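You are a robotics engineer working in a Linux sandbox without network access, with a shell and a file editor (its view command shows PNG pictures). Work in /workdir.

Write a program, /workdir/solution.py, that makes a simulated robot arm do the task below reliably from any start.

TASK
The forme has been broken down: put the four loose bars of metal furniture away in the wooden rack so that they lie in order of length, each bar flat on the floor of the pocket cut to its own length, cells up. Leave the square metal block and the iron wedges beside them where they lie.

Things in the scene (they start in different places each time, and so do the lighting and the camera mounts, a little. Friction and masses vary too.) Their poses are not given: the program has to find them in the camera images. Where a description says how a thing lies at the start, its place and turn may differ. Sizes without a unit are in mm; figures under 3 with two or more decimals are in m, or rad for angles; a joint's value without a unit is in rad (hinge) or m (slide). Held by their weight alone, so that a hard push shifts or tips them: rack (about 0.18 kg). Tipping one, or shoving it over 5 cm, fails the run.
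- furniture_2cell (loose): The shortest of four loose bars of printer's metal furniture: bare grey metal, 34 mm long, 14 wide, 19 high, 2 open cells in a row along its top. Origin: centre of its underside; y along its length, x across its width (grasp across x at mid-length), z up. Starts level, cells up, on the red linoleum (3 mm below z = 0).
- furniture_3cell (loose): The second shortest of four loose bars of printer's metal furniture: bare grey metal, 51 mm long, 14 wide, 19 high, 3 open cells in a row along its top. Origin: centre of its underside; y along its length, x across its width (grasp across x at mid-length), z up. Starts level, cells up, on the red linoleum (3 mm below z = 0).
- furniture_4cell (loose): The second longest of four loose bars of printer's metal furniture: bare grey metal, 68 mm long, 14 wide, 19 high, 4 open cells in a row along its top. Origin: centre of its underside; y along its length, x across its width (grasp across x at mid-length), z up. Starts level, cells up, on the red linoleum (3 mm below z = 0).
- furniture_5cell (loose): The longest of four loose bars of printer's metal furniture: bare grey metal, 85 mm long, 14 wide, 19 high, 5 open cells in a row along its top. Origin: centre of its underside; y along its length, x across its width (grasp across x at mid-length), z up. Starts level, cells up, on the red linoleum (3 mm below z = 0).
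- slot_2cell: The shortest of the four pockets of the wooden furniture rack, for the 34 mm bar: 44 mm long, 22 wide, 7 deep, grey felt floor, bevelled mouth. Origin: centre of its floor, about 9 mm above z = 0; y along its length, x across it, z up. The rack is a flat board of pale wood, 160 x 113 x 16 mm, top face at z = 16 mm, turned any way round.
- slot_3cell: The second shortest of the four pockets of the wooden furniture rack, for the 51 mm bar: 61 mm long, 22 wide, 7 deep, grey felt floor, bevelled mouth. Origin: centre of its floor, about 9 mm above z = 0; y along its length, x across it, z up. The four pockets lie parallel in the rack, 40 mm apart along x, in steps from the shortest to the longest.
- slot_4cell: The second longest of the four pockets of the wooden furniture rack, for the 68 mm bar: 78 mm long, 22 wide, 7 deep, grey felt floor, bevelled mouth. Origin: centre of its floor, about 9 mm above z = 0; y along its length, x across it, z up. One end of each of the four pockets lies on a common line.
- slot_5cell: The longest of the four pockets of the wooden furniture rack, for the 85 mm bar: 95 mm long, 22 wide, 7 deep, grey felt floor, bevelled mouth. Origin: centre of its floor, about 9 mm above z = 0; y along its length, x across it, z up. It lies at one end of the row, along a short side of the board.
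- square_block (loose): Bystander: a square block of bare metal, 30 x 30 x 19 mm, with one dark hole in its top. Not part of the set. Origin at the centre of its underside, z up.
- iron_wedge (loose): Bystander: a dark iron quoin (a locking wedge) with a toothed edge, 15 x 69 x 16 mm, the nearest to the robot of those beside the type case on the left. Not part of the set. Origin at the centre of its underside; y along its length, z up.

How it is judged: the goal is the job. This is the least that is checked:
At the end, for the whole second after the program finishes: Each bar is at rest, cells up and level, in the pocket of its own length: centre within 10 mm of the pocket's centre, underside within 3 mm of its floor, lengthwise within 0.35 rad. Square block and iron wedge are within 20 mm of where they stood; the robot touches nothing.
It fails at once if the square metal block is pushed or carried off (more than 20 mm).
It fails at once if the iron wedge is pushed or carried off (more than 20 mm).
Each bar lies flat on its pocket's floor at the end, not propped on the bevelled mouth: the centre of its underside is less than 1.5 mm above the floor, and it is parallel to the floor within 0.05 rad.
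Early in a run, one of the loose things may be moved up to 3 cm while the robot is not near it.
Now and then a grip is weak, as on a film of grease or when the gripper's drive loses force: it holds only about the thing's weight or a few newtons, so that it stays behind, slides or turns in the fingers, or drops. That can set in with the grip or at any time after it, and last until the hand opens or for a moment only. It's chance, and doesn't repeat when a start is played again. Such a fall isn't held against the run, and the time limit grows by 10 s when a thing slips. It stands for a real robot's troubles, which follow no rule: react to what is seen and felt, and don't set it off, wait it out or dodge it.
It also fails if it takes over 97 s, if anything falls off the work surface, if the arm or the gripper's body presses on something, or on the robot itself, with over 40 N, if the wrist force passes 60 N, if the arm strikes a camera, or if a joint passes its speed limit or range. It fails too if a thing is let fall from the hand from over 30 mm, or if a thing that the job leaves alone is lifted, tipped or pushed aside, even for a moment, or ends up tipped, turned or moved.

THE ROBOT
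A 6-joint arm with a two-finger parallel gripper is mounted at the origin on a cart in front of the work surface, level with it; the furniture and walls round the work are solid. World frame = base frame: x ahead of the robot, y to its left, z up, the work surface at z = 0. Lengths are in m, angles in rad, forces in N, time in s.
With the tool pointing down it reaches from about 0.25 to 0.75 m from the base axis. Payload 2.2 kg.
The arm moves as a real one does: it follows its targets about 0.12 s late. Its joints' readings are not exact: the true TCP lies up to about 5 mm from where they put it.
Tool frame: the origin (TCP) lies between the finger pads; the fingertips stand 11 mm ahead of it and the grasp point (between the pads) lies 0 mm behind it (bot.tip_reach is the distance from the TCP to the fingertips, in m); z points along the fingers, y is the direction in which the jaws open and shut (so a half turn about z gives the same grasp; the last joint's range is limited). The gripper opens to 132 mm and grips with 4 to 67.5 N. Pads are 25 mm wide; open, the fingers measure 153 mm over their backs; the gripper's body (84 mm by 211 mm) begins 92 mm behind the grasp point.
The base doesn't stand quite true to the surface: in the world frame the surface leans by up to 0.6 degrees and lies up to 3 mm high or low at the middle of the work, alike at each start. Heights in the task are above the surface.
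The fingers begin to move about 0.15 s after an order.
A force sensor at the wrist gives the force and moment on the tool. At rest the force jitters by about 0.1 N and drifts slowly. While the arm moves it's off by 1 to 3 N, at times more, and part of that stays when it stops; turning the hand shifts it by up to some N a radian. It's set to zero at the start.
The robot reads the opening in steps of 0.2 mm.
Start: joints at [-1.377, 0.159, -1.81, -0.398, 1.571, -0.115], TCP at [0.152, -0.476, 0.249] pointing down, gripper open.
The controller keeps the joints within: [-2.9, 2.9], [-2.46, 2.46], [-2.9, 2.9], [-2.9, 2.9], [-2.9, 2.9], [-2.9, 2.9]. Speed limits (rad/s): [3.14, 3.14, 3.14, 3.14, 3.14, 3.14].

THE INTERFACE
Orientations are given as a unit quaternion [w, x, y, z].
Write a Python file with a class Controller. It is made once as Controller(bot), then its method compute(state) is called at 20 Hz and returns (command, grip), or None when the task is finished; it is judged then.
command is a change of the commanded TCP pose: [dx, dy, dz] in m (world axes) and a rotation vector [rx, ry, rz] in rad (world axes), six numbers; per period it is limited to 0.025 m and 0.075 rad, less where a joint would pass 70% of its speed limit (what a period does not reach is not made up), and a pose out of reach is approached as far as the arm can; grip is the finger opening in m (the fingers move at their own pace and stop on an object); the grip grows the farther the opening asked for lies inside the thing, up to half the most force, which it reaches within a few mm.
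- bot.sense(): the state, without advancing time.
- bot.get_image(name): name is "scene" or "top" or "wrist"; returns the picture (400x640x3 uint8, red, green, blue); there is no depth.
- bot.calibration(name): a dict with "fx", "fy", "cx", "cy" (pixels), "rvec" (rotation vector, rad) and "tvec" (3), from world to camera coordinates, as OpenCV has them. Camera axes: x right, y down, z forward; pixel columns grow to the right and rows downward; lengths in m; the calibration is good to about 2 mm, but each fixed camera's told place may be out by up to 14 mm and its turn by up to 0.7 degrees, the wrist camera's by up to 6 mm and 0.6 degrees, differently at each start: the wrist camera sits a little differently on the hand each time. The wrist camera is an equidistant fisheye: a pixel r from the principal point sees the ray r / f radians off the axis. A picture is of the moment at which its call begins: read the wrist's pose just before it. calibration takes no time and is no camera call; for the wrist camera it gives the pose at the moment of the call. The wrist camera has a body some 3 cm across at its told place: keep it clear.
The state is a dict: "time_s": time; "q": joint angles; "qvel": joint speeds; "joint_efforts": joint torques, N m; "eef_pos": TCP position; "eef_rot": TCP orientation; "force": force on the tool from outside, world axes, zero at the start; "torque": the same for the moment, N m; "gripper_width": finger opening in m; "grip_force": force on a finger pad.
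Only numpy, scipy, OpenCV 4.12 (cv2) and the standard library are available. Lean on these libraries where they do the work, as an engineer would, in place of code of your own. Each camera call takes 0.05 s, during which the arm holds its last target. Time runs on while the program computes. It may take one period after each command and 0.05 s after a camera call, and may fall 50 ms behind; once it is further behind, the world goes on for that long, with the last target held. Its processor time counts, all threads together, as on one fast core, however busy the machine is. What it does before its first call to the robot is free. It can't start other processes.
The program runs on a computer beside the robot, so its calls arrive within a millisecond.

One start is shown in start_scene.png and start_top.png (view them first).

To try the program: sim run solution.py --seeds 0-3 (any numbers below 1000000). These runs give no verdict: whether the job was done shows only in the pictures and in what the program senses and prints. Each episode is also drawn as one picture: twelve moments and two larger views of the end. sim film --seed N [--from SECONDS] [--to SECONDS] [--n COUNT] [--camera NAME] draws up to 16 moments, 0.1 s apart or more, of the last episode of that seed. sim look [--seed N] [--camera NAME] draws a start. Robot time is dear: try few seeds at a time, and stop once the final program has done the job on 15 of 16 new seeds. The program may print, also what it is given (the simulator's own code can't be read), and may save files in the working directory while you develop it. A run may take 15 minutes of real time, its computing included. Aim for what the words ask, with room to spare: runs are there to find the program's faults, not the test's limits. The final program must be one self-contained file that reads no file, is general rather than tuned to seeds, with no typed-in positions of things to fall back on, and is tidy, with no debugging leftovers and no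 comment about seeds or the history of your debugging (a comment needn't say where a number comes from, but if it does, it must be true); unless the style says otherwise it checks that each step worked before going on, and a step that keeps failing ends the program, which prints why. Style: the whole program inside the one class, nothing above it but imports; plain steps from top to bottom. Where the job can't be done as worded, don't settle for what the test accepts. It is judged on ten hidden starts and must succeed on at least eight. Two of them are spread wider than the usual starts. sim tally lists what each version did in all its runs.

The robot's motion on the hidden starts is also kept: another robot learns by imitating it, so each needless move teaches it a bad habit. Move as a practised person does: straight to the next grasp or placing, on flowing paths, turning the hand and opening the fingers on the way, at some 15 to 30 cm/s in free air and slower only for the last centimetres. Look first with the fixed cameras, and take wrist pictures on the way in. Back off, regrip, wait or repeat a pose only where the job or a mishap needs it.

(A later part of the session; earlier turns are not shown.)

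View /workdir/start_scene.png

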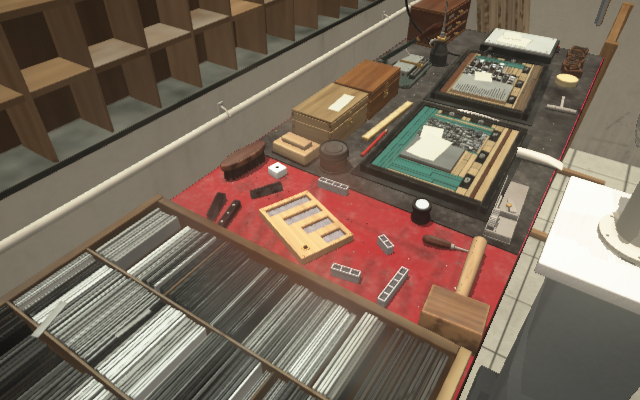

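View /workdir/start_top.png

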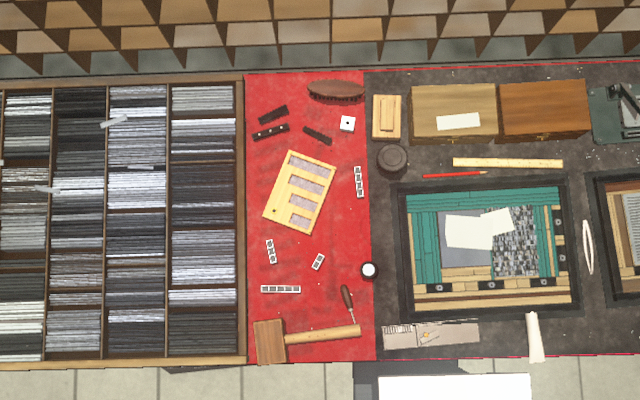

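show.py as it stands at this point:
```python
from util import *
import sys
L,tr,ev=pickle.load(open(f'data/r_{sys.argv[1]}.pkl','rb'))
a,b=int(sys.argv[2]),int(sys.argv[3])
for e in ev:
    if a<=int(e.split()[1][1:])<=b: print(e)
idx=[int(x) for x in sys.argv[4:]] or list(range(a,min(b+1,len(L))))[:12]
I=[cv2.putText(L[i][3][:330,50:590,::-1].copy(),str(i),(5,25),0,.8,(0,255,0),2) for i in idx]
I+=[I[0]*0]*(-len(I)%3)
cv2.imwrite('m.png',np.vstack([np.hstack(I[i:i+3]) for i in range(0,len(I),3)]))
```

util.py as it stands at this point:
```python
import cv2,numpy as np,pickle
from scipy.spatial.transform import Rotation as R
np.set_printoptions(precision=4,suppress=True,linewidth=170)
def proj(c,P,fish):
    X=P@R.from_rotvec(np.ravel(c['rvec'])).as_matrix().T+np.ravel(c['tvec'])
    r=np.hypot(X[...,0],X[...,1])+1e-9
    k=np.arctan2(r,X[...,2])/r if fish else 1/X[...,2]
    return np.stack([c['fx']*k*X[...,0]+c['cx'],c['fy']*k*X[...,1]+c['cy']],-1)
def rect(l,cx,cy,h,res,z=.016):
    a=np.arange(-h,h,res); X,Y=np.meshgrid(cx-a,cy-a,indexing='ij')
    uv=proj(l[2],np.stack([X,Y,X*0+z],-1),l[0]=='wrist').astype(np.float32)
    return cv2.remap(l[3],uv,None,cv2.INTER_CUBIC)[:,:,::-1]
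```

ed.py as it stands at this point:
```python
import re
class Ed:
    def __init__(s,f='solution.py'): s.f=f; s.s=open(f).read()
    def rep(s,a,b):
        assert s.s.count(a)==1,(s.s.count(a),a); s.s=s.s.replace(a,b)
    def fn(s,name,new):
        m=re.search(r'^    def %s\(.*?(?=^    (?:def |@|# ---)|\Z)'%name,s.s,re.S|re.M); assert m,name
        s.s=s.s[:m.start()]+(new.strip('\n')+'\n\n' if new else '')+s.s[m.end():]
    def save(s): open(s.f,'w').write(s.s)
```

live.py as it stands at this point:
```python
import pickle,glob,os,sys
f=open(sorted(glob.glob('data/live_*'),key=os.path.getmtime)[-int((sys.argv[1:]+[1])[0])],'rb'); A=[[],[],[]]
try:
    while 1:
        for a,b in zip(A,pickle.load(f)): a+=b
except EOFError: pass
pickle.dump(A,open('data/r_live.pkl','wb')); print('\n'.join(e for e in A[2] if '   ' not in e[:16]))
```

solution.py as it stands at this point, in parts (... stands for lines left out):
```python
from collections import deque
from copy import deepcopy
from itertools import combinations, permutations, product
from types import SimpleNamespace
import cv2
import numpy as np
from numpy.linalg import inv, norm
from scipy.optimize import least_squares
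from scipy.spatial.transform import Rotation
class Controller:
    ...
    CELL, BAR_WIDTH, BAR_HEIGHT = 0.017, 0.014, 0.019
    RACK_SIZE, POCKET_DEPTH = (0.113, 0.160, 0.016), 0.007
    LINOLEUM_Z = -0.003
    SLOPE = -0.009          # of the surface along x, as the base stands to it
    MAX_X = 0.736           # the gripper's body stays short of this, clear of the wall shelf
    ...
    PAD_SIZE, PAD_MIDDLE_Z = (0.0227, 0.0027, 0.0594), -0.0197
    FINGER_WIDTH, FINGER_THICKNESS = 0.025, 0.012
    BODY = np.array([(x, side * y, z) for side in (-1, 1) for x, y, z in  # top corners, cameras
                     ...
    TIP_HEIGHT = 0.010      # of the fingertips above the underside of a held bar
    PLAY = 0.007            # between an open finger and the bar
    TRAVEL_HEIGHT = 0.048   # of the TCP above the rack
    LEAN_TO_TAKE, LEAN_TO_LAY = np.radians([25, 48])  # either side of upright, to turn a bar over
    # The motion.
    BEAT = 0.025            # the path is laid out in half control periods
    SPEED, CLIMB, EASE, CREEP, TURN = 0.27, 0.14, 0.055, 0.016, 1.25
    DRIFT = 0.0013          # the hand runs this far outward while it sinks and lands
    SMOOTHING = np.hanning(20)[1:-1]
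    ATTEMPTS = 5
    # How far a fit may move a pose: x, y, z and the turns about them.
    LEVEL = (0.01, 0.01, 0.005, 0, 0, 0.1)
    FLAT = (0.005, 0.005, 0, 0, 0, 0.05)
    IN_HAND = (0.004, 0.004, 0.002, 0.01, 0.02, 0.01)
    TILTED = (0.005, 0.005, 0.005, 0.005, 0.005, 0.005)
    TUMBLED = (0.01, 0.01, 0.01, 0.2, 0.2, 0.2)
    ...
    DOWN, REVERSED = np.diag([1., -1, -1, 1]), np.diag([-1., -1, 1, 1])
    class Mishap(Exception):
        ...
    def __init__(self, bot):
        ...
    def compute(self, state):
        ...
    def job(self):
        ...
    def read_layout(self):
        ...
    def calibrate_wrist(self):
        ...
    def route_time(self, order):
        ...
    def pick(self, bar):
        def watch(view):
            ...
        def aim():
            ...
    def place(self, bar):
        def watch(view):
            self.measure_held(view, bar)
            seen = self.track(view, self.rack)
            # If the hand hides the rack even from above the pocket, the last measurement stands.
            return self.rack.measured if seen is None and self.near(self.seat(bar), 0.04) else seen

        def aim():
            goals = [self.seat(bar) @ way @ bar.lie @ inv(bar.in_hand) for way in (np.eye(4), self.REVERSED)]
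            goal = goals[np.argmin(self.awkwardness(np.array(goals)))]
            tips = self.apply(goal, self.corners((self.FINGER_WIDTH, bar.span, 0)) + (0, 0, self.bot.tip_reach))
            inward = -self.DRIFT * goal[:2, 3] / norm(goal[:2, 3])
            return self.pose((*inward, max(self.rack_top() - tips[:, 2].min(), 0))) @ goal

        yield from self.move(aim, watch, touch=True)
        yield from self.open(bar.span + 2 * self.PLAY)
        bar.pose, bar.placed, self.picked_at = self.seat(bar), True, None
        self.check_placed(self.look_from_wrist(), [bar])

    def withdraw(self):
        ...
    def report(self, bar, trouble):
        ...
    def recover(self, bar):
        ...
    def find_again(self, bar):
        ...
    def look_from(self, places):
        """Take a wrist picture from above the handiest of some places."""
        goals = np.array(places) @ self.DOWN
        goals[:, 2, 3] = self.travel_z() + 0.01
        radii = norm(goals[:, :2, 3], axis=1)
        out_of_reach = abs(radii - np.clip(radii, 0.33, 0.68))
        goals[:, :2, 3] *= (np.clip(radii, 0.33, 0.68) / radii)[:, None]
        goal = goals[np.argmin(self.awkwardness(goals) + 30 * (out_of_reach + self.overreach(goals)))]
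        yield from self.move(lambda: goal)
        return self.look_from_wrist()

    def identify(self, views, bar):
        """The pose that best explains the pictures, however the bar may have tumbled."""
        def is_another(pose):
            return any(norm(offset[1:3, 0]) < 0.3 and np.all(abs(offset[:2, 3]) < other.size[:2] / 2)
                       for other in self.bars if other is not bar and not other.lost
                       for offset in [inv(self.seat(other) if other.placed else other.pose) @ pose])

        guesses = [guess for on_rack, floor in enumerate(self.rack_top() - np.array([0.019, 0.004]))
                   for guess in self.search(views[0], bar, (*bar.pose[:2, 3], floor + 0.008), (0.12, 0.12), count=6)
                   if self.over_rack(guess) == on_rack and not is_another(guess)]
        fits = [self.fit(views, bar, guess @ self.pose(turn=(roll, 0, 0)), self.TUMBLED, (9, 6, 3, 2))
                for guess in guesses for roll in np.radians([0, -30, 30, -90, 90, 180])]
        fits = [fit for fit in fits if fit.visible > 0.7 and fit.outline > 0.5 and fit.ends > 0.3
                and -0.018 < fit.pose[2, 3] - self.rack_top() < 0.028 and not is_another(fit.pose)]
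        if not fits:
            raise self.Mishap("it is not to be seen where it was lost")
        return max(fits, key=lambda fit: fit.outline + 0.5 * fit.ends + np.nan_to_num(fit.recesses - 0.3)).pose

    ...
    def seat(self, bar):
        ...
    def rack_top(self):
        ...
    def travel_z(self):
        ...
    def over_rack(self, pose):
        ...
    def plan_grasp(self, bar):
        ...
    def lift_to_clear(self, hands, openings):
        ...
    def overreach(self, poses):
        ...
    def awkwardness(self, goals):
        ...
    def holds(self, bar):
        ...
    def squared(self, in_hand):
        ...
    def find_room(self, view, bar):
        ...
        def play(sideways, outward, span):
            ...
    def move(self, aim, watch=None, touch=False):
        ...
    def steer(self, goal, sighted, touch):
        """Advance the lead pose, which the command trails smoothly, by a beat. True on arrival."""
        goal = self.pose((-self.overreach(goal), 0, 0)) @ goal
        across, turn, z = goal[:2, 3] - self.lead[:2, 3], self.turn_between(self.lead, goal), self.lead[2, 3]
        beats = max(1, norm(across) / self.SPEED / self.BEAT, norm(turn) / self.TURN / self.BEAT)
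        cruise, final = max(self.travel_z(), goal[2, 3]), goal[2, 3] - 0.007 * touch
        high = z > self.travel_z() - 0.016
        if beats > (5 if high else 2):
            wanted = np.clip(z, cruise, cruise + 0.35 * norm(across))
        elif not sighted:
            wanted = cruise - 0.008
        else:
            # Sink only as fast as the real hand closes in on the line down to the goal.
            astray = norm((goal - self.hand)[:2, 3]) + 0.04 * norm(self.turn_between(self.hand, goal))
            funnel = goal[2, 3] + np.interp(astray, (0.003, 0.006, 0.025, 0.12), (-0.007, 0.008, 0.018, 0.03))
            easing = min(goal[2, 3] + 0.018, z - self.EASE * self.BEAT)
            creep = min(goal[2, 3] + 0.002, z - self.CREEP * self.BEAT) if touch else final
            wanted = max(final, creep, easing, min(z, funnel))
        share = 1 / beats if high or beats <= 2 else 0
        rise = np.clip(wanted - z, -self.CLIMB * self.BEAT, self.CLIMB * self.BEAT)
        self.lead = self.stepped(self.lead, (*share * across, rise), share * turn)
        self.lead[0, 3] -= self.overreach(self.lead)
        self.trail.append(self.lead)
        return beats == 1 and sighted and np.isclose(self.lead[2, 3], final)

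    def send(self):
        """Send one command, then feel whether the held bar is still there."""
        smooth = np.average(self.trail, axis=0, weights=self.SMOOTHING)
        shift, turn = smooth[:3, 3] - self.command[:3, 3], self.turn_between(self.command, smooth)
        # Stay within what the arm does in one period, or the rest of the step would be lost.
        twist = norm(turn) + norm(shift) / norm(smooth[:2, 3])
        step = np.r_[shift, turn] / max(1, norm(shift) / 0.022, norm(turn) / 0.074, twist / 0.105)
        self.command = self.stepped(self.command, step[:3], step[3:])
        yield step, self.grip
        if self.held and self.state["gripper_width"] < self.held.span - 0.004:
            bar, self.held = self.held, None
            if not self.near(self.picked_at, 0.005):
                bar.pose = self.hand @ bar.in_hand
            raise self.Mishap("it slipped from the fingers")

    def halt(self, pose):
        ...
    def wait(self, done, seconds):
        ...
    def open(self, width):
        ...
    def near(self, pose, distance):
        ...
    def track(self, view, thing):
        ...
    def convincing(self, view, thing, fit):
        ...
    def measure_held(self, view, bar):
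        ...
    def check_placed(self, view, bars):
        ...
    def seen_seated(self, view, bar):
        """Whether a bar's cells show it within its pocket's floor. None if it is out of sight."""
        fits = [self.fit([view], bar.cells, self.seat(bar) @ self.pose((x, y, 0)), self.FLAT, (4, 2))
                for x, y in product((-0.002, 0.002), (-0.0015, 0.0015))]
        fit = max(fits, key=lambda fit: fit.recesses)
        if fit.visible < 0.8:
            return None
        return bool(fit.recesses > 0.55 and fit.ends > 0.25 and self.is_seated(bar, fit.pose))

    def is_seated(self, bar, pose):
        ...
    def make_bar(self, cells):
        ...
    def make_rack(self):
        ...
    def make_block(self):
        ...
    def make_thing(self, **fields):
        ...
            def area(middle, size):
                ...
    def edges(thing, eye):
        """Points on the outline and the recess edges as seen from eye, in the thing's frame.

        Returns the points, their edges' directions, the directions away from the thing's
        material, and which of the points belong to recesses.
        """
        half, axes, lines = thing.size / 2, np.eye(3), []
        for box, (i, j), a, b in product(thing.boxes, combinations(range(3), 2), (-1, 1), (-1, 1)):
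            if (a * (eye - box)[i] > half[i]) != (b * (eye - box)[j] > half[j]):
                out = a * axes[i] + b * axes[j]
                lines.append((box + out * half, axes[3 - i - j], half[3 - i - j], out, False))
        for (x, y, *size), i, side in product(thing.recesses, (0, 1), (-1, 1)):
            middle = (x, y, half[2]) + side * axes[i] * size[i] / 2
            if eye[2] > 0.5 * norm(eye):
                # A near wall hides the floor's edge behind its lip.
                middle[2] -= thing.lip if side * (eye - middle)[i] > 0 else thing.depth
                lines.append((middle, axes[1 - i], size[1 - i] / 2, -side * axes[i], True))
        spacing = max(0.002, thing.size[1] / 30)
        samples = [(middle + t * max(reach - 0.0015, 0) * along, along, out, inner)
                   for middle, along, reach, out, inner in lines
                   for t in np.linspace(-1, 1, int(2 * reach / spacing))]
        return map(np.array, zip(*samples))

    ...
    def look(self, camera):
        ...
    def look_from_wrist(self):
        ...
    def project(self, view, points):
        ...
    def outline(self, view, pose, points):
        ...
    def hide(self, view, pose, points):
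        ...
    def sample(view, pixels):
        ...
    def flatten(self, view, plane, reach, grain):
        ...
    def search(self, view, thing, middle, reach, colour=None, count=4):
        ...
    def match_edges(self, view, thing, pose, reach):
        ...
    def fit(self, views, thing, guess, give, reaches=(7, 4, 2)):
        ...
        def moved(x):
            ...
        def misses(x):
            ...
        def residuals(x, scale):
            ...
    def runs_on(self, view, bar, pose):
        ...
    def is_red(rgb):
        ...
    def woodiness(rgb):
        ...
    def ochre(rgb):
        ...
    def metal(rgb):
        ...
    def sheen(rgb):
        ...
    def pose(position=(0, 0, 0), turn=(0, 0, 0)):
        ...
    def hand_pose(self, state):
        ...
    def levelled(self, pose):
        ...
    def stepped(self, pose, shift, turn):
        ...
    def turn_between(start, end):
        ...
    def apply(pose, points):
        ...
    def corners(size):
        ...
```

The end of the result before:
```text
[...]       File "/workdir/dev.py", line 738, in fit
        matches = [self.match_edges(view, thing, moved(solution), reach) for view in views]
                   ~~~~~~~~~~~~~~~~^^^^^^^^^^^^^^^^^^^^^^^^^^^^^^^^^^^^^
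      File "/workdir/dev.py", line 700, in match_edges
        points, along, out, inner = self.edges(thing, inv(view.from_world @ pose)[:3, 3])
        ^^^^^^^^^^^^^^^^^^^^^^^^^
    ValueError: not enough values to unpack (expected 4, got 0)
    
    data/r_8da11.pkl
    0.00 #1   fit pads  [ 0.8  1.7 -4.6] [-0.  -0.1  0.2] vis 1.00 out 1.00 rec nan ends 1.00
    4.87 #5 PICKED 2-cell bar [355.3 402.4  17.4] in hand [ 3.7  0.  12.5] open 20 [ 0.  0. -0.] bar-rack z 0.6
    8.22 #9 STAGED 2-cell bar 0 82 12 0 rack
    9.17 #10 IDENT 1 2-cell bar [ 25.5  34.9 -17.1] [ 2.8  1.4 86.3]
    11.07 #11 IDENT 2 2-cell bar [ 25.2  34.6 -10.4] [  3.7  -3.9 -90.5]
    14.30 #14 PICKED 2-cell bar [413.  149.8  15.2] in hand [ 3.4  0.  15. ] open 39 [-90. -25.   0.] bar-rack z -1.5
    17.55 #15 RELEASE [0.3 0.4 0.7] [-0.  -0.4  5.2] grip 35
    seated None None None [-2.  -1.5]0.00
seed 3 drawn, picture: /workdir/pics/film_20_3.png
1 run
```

```bash
cd /workdir; python3 show.py 8da11 10 20 10 11 14 15 16 18 | awk '{o=0; for(i=1;i<=NF;i++) if($i=="out") o=$(i+1); if(o>0.5 || $0!~/tumbled/) print}' | cut -c1-125;  python3 -c "
from util import *
L,tr,ev=pickle.load(open(f'data/r_8da11.pkl','rb'))
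for st,p,g in tr[::2]:
    if 14.3<st['time_s']: print(round(st['time_s'],2),(st['eef_pos']*1e3).round(1),(p*1e3).round(1),round(st['gripper_width'],4),g,st['force'].round(1),st['q'].round(2))
"
```

View /workdir/m.png

```text
9.17 #10   fit rack  [502.1 201.4   3.2] [119.5   0.    0. ] vis 0.98 out 1.00 rec 0.97 ends 0.97
9.17 #10   fit 2-cell bar seated [-2.  -1.5  0. ] [0. 0. 0.] vis 1.00 out 0.00 rec 0.00 ends 0.00
9.17 #10   fit 2-cell bar seated [-2.   1.5  0. ] [0. 0. 0.] vis 1.00 out 0.00 rec 0.00 ends 0.00
9.17 #10   fit 2-cell bar seated [ 2.  -1.5  0. ] [0. 0. 0.] vis 1.00 out 0.00 rec 0.00 ends 0.00
9.17 #10   fit 2-cell bar seated [2.  1.5 0. ] [0. 0. 0.] vis 1.00 out 0.00 rec 0.00 ends 0.00
9.17 #10   search 2-cell bar 6
9.17 #10   search 2-cell bar 6
9.17 #10   fit 2-cell bar tumbled [420.  154.4   1.7] [122.3  -3.3 -17.7] vis 1.00 out 1.00 rec 0.00 ends 0.67
9.17 #10   fit 2-cell bar tumbled [419.9 154.4   1.1] [122.4  -3.  -18.4] vis 1.00 out 1.00 rec 0.00 ends 0.67
9.17 #10   fit 2-cell bar tumbled [419.5 154.7  -3.3] [122.3   1.4  86.3] vis 1.00 out 1.00 rec nan ends 1.00
9.17 #10   fit 2-cell bar tumbled [419.8 154.5  -0.1] [122.3  -0.7 -91.3] vis 1.00 out 1.00 rec nan ends 1.00
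9.17 #10   fit 2-cell bar tumbled [419.8 154.5  -0.1] [122.3  -0.7  88.7] vis 1.00 out 1.00 rec nan ends 1.00
9.17 #10   fit 2-cell bar tumbled [420.  154.4   1.7] [122.3  -3.3 162.3] vis 1.00 out 1.00 rec nan ends 1.00
9.17 #10   fit 2-cell bar tumbled [529.5 248.9  38.4] [119.3  -0.1 -87.3] vis 1.00 out 0.62 rec 0.00 ends 0.29
9.17 #10   fit 2-cell bar tumbled [529.7 249.3  37.8] [119.4  -0.9  93.1] vis 1.00 out 0.62 rec nan ends 0.43
9.17 #10   fit 2-cell bar tumbled [524.6 261.   22.7] [ 26.2  -8.6 -14.7] vis 1.00 out 0.53 rec 0.17 ends 0.38
9.17 #10   fit 2-cell bar tumbled [522.6 257.7  28.7] [27.1 -5.5 93.9] vis 1.00 out 0.52 rec nan ends 0.46
9.17 #10   fit 2-cell bar tumbled [523.5 266.2  19.9] [  28.9    0.3 -162.8] vis 1.00 out 0.53 rec nan ends 0.51
9.17 #10   fit 2-cell bar tumbled [534.9 244.   23.7] [118.4   3.4 -26.7] vis 1.00 out 0.85 rec 0.00 ends 0.45
9.17 #10   fit 2-cell bar tumbled [533.3 241.6  28.5] [117.7   4.1 -29.3] vis 1.00 out 0.88 rec 0.00 ends 0.55
9.17 #10   fit 2-cell bar tumbled [534.7 243.8  24.1] [118.5   3.3 153.2] vis 1.00 out 0.85 rec nan ends 0.68
9.17 #10   fit 2-cell bar tumbled [538.4 176.7  10.5] [118.    7.  178.6] vis 1.00 out 0.52 rec nan ends 0.43
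9.17 #10 IDENT 1 2-cell bar [ 25.5  34.9 -17.1] [ 2.8  1.4 86.3]
11.07 #11   search 2-cell bar 6
11.07 #11   search 2-cell bar 6
11.07 #11   fit 2-cell bar tumbled [420.5 154.4   8.6] [123.5  -4.2 -14.1] vis 1.00 out 0.77 rec 0.00 ends 0.33
11.07 #11   fit 2-cell bar tumbled [421.8 155.1   6.5] [123.6  -1.7 -36.2] vis 1.00 out 0.77 rec 0.06 ends 0.51
11.07 #11   fit 2-cell bar tumbled [422. 155.   6.] [122.9   0.9  70. ] vis 1.00 out 0.68 rec 0.30 ends 0.60
11.07 #11   fit 2-cell bar tumbled [420.  154.6   3.3] [123.2  -3.9 -90.5] vis 1.00 out 1.00 rec nan ends 1.00
11.07 #11   fit 2-cell bar tumbled [420.  154.6   3.3] [123.2  -3.9  89.5] vis 1.00 out 1.00 rec nan ends 1.00
11.07 #11   fit 2-cell bar tumbled [420.4 154.5   8.6] [123.5  -4.  165.9] vis 1.00 out 0.77 rec nan ends 0.50
11.07 #11   fit 2-cell bar tumbled [423.8 157.9  -0.5] [124.8  -5.9 -38.8] vis 1.00 out 0.58 rec 0.07 ends 0.42
11.07 #11   fit 2-cell bar tumbled [423.8 157.9  -0.7] [125.   -5.2 140.4] vis 1.00 out 0.58 rec nan ends 0.55
11.07 #11   fit 2-cell bar tumbled [436.1 170.4 -38.7] [ 119.9   -2.5 -179.6] vis 1.00 out 0.52 rec nan ends 0.38
11.07 #11   fit 2-cell bar tumbled [530.2 253.   23. ] [118.9   1.7 -25.9] vis 1.00 out 0.57 rec 0.12 ends 0.31
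11.07 #11   fit 2-cell bar tumbled [536.2 261.8  14.5] [120.8  -0.3 -77.4] vis 1.00 out 0.52 rec 0.04 ends 0.25
11.07 #11   fit 2-cell bar tumbled [536.3 262.   14.3] [120.2   0.3 102.2] vis 1.00 out 0.52 rec nan ends 0.38
11.07 #11   fit 2-cell bar tumbled [534.8 244.8  23.1] [120.5  -0.1 -25.7] vis 1.00 out 0.70 rec 0.19 ends 0.45
11.07 #11   fit 2-cell bar tumbled [534.7 244.5  23.3] [120.2   0.1 -26. ] vis 1.00 out 0.70 rec 0.19 ends 0.45
11.07 #11   fit 2-cell bar tumbled [528.7 239.3  30.3] [119.9   0.3  46.1] vis 1.00 out 0.60 rec nan ends 0.41
11.07 #11   fit 2-cell bar tumbled [536.7 247.8  18.5] [120.7  -1.6 146.4] vis 1.00 out 0.57 rec nan ends 0.43
11.07 #11   fit 2-cell bar tumbled [545.3 260.7  -7.2] [120.4  -0.8 160.2] vis 1.00 out 0.52 rec nan ends 0.34
11.07 #11 IDENT 2 2-cell bar [ 25.2  34.6 -10.4] [  3.7  -3.9 -90.5]
12.70 #12   fit rack  [502.  201.8   3.9] [119.5   0.    0. ] vis 1.00 out 0.99 rec 0.94 ends 0.94
12.70 #12   fit 2-cell bar  [420.2 155.1   2.5] [123.2  -3.9 -90.4] vis 1.00 out 0.95 rec nan ends 0.89
13.45 #13   fit rack  [502.2 202.2   4.4] [119.7   0.    0. ] vis 1.00 out 0.97 rec 0.94 ends 0.92
13.45 #13   fit 2-cell bar  [420.5 155.4   2. ] [123.2  -3.9 -90.4] vis 1.00 out 1.00 rec nan ends 1.00
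13.65 #14   fit rack  [502.3 202.2   4.5] [119.7   0.    0. ] vis 1.00 out 0.97 rec 0.93 ends 0.91
13.65 #14   fit 2-cell bar  [420.7 155.5   3. ] [123.2  -3.9 -90.4] vis 1.00 out 1.00 rec nan ends 1.00
14.30 #14 PICKED 2-cell bar [413.  149.8  15.2] in hand [ 3.4  0.  15. ] open 39 [-90. -25.   0.] bar-rack z -1.5
15.30 #15   fit 2-cell bar hand [ 3.5 -0.  13.7] [-90.    0.  114.7] vis 0.48 out 1.00 rec nan ends 1.00
15.30 #15   fit rack  [502.  201.8   3.6] [119.4   0.    0. ] vis 0.96 out 1.00 rec 0.95 ends 0.95
17.55 #15 RELEASE [0.3 0.4 0.7] [-0.  -0.4  5.2] grip 35
17.85 #16   fit rack  [502.7 201.6   3.5] [119.2   0.    0. ] vis 0.95 out 0.93 rec 0.67 ends 0.75
14.4 [413.1 149.8  15.2] [413.  150.5  15.9] 0.0333 0.026000000000000002 [-0.3 -0.2 -0.8] [ 0.11  1.05 -2.61 -2.48  1.77 -0.44]
14.5 [413.1 149.8  15.2] [413.  150.5  22.1] 0.0333 0.026000000000000002 [-0.2 -0.1 -0.8] [ 0.11  1.05 -2.61 -2.48  1.77 -0.44]
14.6 [413.9 149.9  17.2] [413.4 150.5  33.6] 0.0333 0.026000000000000002 [-0.3 -0.5 -1.7] [ 0.11  1.04 -2.61 -2.47  1.77 -0.44]
14.7 [414.5 149.9  24.8] [415.3 150.6  46.6] 0.0333 0.026000000000000002 [-1.2 -0.  -1. ] [ 0.11  0.99 -2.61 -2.43  1.77 -0.44]
14.8 [414.2 147.9  34.5] [419.4 150.9  56. ] 0.0333 0.026000000000000002 [-0.8 -1.4 -0.9] [ 0.11  0.9  -2.62 -2.31  1.75 -0.43]
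14.9 [415.  147.1  44.1] [424.7 151.3  59.9] 0.0333 0.026000000000000002 [-1.6 -1.1 -0.4] [ 0.12  0.78 -2.6  -2.12  1.73 -0.43]
15.0 [419.6 147.4  50.3] [430.3 151.6  60.5] 0.0333 0.026000000000000002 [-0.6 -0.1 -0.5] [ 0.14  0.67 -2.54 -1.9   1.7  -0.41]
15.1 [423.7 147.7  51.7] [435.8 152.   60.5] 0.0333 0.026000000000000002 [-0.5 -0.2  1. ] [ 0.15  0.59 -2.47 -1.68  1.66 -0.4 ]
15.2 [427.9 148.   51.3] [441.3 152.4  60.5] 0.0333 0.026000000000000002 [-0.6 -0.1  0. ] [ 0.17  0.53 -2.39 -1.46  1.63 -0.38]
15.3 [432.4 148.3  50.8] [447.8 152.8  60.5] 0.0333 0.026000000000000002 [-1.  -1.4 -0.5] [ 0.19  0.5  -2.29 -1.24  1.59 -0.36]
15.45 [439.9 149.3  52.3] [454.3 153.2  60.3] 0.0333 0.026000000000000002 [-1.4 -0.1 -0. ] [ 0.21  0.49 -2.15 -0.99  1.56 -0.33]
15.55 [442.6 149.   52.9] [460.4 153.6  58.3] 0.0333 0.026000000000000002 [-0.1 -0.2 -1.4] [ 0.23  0.51 -2.04 -0.8   1.53 -0.31]
15.65 [449.7 149.8  53.3] [465.  153.9  54.2] 0.0333 0.026000000000000002 [1.3 0.6 0.8] [ 0.24  0.55 -1.89 -0.58  1.5  -0.29]
15.75 [456.1 150.6  51.2] [467.8 154.   50.4] 0.0333 0.026000000000000002 [ 0.2 -0.2 -0.2] [ 0.25  0.61 -1.74 -0.38  1.47 -0.26]
15.85 [460.6 151.1  47. ] [468.7 154.   48.4] 0.0333 0.026000000000000002 [ 0.1  0.2 -1.9] [ 0.26  0.67 -1.62 -0.23  1.46 -0.24]
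15.95 [462.2 151.2  43.1] [468.7 154.   46.8] 0.0333 0.026000000000000002 [ 0.7  0.3 -1.1] [ 0.26  0.71 -1.55 -0.15  1.45 -0.22]
16.05 [461.8 150.8  40.8] [468.7 154.   45. ] 0.0333 0.026000000000000002 [-0.4 -0.3 -1.3] [ 0.26  0.72 -1.53 -0.13  1.44 -0.22]
16.15 [460.5 151.2  39. ] [468.7 154.   43.5] 0.0333 0.026000000000000002 [-0.3 -0.  -0.7] [ 0.27  0.73 -1.53 -0.13  1.44 -0.22]
16.25 [459.5 151.8  37.3] [468.7 154.   42.8] 0.0333 0.026000000000000002 [-0.1 -0.1 -0. ] [ 0.27  0.73 -1.53 -0.13  1.44 -0.22]
16.35 [458.7 152.3  35.9] [468.7 154.   42.7] 0.0333 0.026000000000000002 [-0.1 -0.1 -0.9] [ 0.27  0.73 -1.53 -0.13  1.44 -0.22]
16.45 [458.3 152.6  35.2] [468.7 154.   42.7] 0.0333 0.026000000000000002 [-0.6 -0.1 -0.6] [ 0.27  0.74 -1.53 -0.13  1.44 -0.22]
16.55 [458.7 152.9  35. ] [468.7 154.   42.7] 0.0333 0.026000000000000002 [-0.1 -0.2 -0.6] [ 0.27  0.74 -1.53 -0.13  1.44 -0.22]
16.65 [459.1 153.   34.9] [464.5 153.6  39.4] 0.0333 0.026000000000000002 [-2.3 -0.8 -0.7] [ 0.27  0.74 -1.53 -0.13  1.44 -0.22]
16.75 [460.3 152.7  37.2] [468.7 154.   42.7] 0.0333 0.026000000000000002 [-1.4 -1.4 -0.9] [ 0.27  0.77 -1.45 -0.03  1.43 -0.2 ]
16.85 [468.1 154.5  40.5] [468.7 154.   42.4] 0.0333 0.026000000000000002 [ 1.4  0.9 -1.4] [ 0.28  0.85 -1.28  0.15  1.42 -0.18]
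16.95 [472.6 155.6  40. ] [468.7 154.   40.8] 0.0333 0.026000000000000002 [ 0.8  1.  -0.5] [ 0.28  0.89 -1.19  0.24  1.41 -0.17]
17.05 [469.8 154.8  39. ] [468.7 154.   38.2] 0.0333 0.026000000000000002 [-0.7  0.2 -0.7] [ 0.28  0.9  -1.19  0.25  1.41 -0.17]
17.15 [469.2 154.5  38.4] [468.7 154.   35.3] 0.0333 0.026000000000000002 [ 0.1  0.2 -0.5] [ 0.28  0.9  -1.19  0.26  1.41 -0.16]
17.25 [468.5 154.3  36.7] [468.7 154.   32.3] 0.0333 0.026000000000000002 [-0.4 -0.6 -0.9] [ 0.28  0.91 -1.19  0.26  1.41 -0.16]
17.35 [469.4 154.5  33.9] [468.7 154.   29.6] 0.0333 0.026000000000000002 [-0.  -0.4 -0.6] [ 0.28  0.91 -1.19  0.25  1.41 -0.16]
17.45 [469.5 154.6  30.7] [468.7 154.   27.7] 0.0333 0.026000000000000002 [-0.1 -0.2 -1.1] [ 0.28  0.91 -1.19  0.24  1.41 -0.16]
17.55 [468.9 154.2  27.9] [468.7 154.   27.9] 0.0333 0.048 [-0.  -0.4  5.2] [ 0.28  0.92 -1.19  0.24  1.41 -0.16]
17.65 [469.  154.2  27.6] [468.7 154.   27.9] 0.0333 0.048 [-0.6  0.1 13. ] [ 0.28  0.92 -1.19  0.24  1.41 -0.16]
17.75 [469.  154.1  27.6] [468.7 154.   27.9] 0.0392 0.048 [-0.4 -0.7 12.8] [ 0.28  0.92 -1.19  0.24  1.41 -0.16]
17.85 [469.  154.2  27.6] [468.7 154.   27.9] 0.0467 0.048 [-0.1  0.5 13. ] [ 0.28  0.92 -1.19  0.24  1.41 -0.16]
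```

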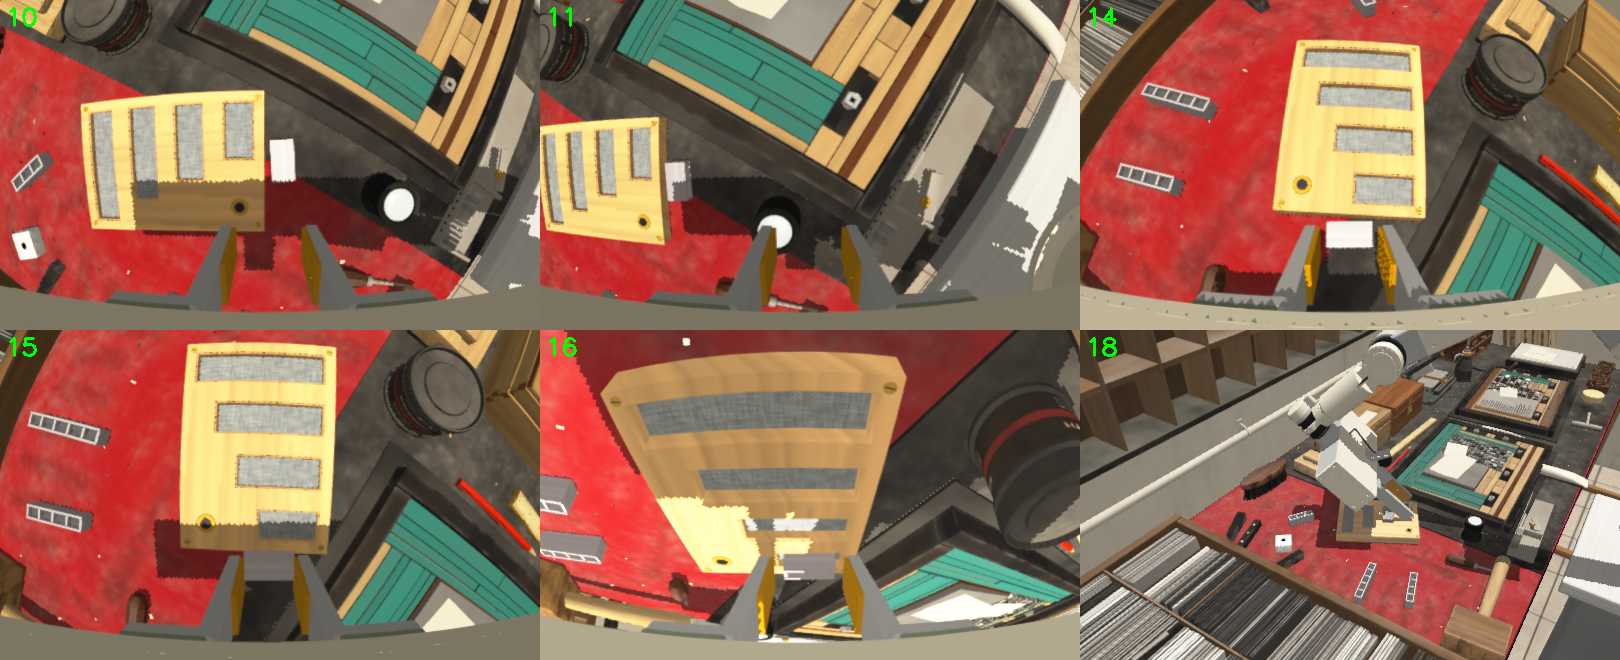

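```bash
cd /workdir; python3 - <<'E'
from ed import Ed
e=Ed()
e.rep("norm(turn) / self.TURN / self.BEAT","norm(turn * self.EFFORT) / self.TURN / self.BEAT")
e.rep("twist = norm(turn) + norm(shift) / norm(smooth[:2, 3])","effort = norm(turn * self.EFFORT) + norm(shift) / norm(smooth[:2, 3])")
e.rep("twist / 0.105","effort / 0.105")
e.rep("    DRIFT =","    EFFORT = (1.9, 1.9, 1)  # tilting the hand asks more of the joints than swivelling it\n    DRIFT =")
e.rep('''        fits = [self.fit([view], bar.cells''','''        eye = inv(view.from_world @ self.seat(bar))[:3, 3]
        if eye[2] < 0.7 * norm(eye):
            return None
        fits = [self.fit([view], bar.cells''')
e.rep("if eye[2] > 0.5 * norm(eye):","if eye[2] > 0.45 * norm(eye):")
e.rep('''        out_of_reach = abs(radii - np.clip(radii, 0.33, 0.68))
        goals[:, :2, 3] *= (np.clip(radii, 0.33, 0.68) / radii)[:, None]
        goal = goals[np.argmin(self.awkwardness(goals) + 30 * (out_of_reach + self.overreach(goals)))]
''','''        reached = np.clip(radii, *self.REACH)
        goals[:, :2, 3] *= (reached / radii)[:, None]
        goal = goals[np.argmin(self.awkwardness(goals) + 30 * (abs(radii - reached) + self.overreach(goals)))]
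''')
e.rep("    DRIFT =","    REACH = (0.29, 0.72)\n    DRIFT =")
e.rep('''        bar.pose, bar.placed, self.picked_at = self.seat(bar), True, None
''','''        bar.pose, self.picked_at = self.hand @ bar.in_hand, None
        if bar.lie[2, 2] < 0.7:
            raise self.Mishap("it needs another turn")
        bar.placed = True
''')
e.rep('''        return max(fits, key=lambda fit: fit.outline + 0.5 * fit.ends + np.nan_to_num(fit.recesses - 0.3)).pose''',
'''        return max(fits, key=merit).pose''')
e.rep('''        guesses = [guess for on_rack''','''        def merit(fit):
            as_before = fit.pose[:3, 2] @ bar.pose[:3, 2]
            return fit.outline + 0.5 * fit.ends + np.nan_to_num(fit.recesses - 0.3) + 0.1 * as_before

        guesses = [guess for on_rack''')
e.rep("ATTEMPTS = 5","ATTEMPTS = 6")
e.save()
E
(cat solution.py dev_tail.py stage_tail.py; echo "STAGES=[(0,82,12,0,'rack'),(0,10,18,0,'seat'),(18,0,18,0,'seat'),(0,5,26,35,'seat')]") > dev.py; sim run dev.py --seeds 3 | tee o.txt; grep -q stopped o.txt && python3 live.py
```

```text
seed 3: ran (65.79 s, 7.04 s of it while the program computed)
  peaks (forces smoothed over 0.04 s; joint_speed as a share of its limit): {'wrist_N': 19.98, 'joint_speed': 0.64}
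  printed:
    8.2 s, 2-cell bar: staged.
    14.9 s, 2-cell bar: the hand met something.
    31.8 s, 3-cell bar: staged.
    37.3 s, 3-cell bar: the wrist camera does not show the target.
    42.7 s, 3-cell bar: the wrist camera does not show the target.
    48.1 s, 3-cell bar: the fingers did not close on its faces.
    55.2 s, 3-cell bar: the wrist camera does not show the target.
    62.8 s, 3-cell bar: the hand met something.
    Giving up: the 3-cell bar went wrong 6 times.
    data/r_0f071.pkl
    0.00 #1   fit pads  [ 0.8  1.7 -4.6] [-0.  -0.1  0.2] vis 1.00 out 1.00 rec nan ends 1.00
    4.87 #5 PICKED 2-cell bar [355.3 402.4  17.4] in hand [ 3.7  0.  12.5] open 20 [ 0.  0. -0.] bar-rack z 0.6
    8.17 #9 STAGED 2-cell bar 0 82 12 0 rack
    9.12 #10 IDENT 1 2-cell bar [ 25.8  35.1 -18. ] [ 2.5  2.1 86. ]
    11.18 #11 IDENT 2 2-cell bar [25.1 35.1 -9.4] [  3.2  -1.8 -83.9]
    16.65 #15 IDENT 1 2-cell bar [ 24.5  34.8 -13.3] [  3.    0.7 -88.4]
    19.18 #16 IDENT 2 2-cell bar [ 25.   34.5 -10.5] [  3.   -2.  -87.1]
    22.58 #19 PICKED 2-cell bar [413.1 149.7  12.4] in hand [ 3.2  0.  15. ] open 39 [-90. -25.   0.] bar-rack z -4.1
    25.68 #21 RELEASE [0.8 1.7 1.7] [-1.1 -1.5  6.4] grip 37
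    28.88 #25 PICKED 3-cell bar [636.8 279.3  15.4] in hand [ 0.1  0.  13. ] open 28 [-0.  -2.9 -0. ] bar-rack z -0.9
    31.78 #28 STAGED 3-cell bar 0 10 18 0 seat
    32.58 #29 IDENT 1 3-cell bar [ 2.8  1.  18.2] [ -0.2  -3.1 -88. ]
    34.40 #30 IDENT 2 3-cell bar [ -1.7 -80.1   0.3] [-0.4  1.8 34.8]
    38.04 #38 IDENT 1 3-cell bar [ 3.4 -7.7 19.6] [ -0.9  -1.1 107. ]
    40.24 #39 IDENT 2 3-cell bar [ 48.  -89.6 -10.1] [ 0.2  0.7 27.4]
    43.37 #45 IDENT 1 3-cell bar [ 47.6 -89.8   6.9] [ 0.3  3.7 86.3]
    44.90 #46 IDENT 2 3-cell bar [ 63.4 -74.8 -13.4] [-89.6  -2.3  84.4]
    49.67 #50 IDENT 1 3-cell bar [ 67.3 -72.9   1.7] [-89.9  -0.4 176.8]
    52.29 #51 IDENT 2 3-cell bar [ 64.6 -73.7   2.2] [-90.3   1.1  89.1]
    56.58 #58 IDENT 1 3-cell bar [ 4.2 -5.  12.6] [  -2.    -5.6 -172.5]
    58.94 #59 IDENT 2 3-cell bar [ 3.2 -1.2 -3.2] [ -0.2   0.5 -80.6]
    seated None None [-4.5  4.1]0.31 [ 1.8 -2.1]1.00
seed 3 drawn, picture: /workdir/pics/film_21_3.png
1 run
```

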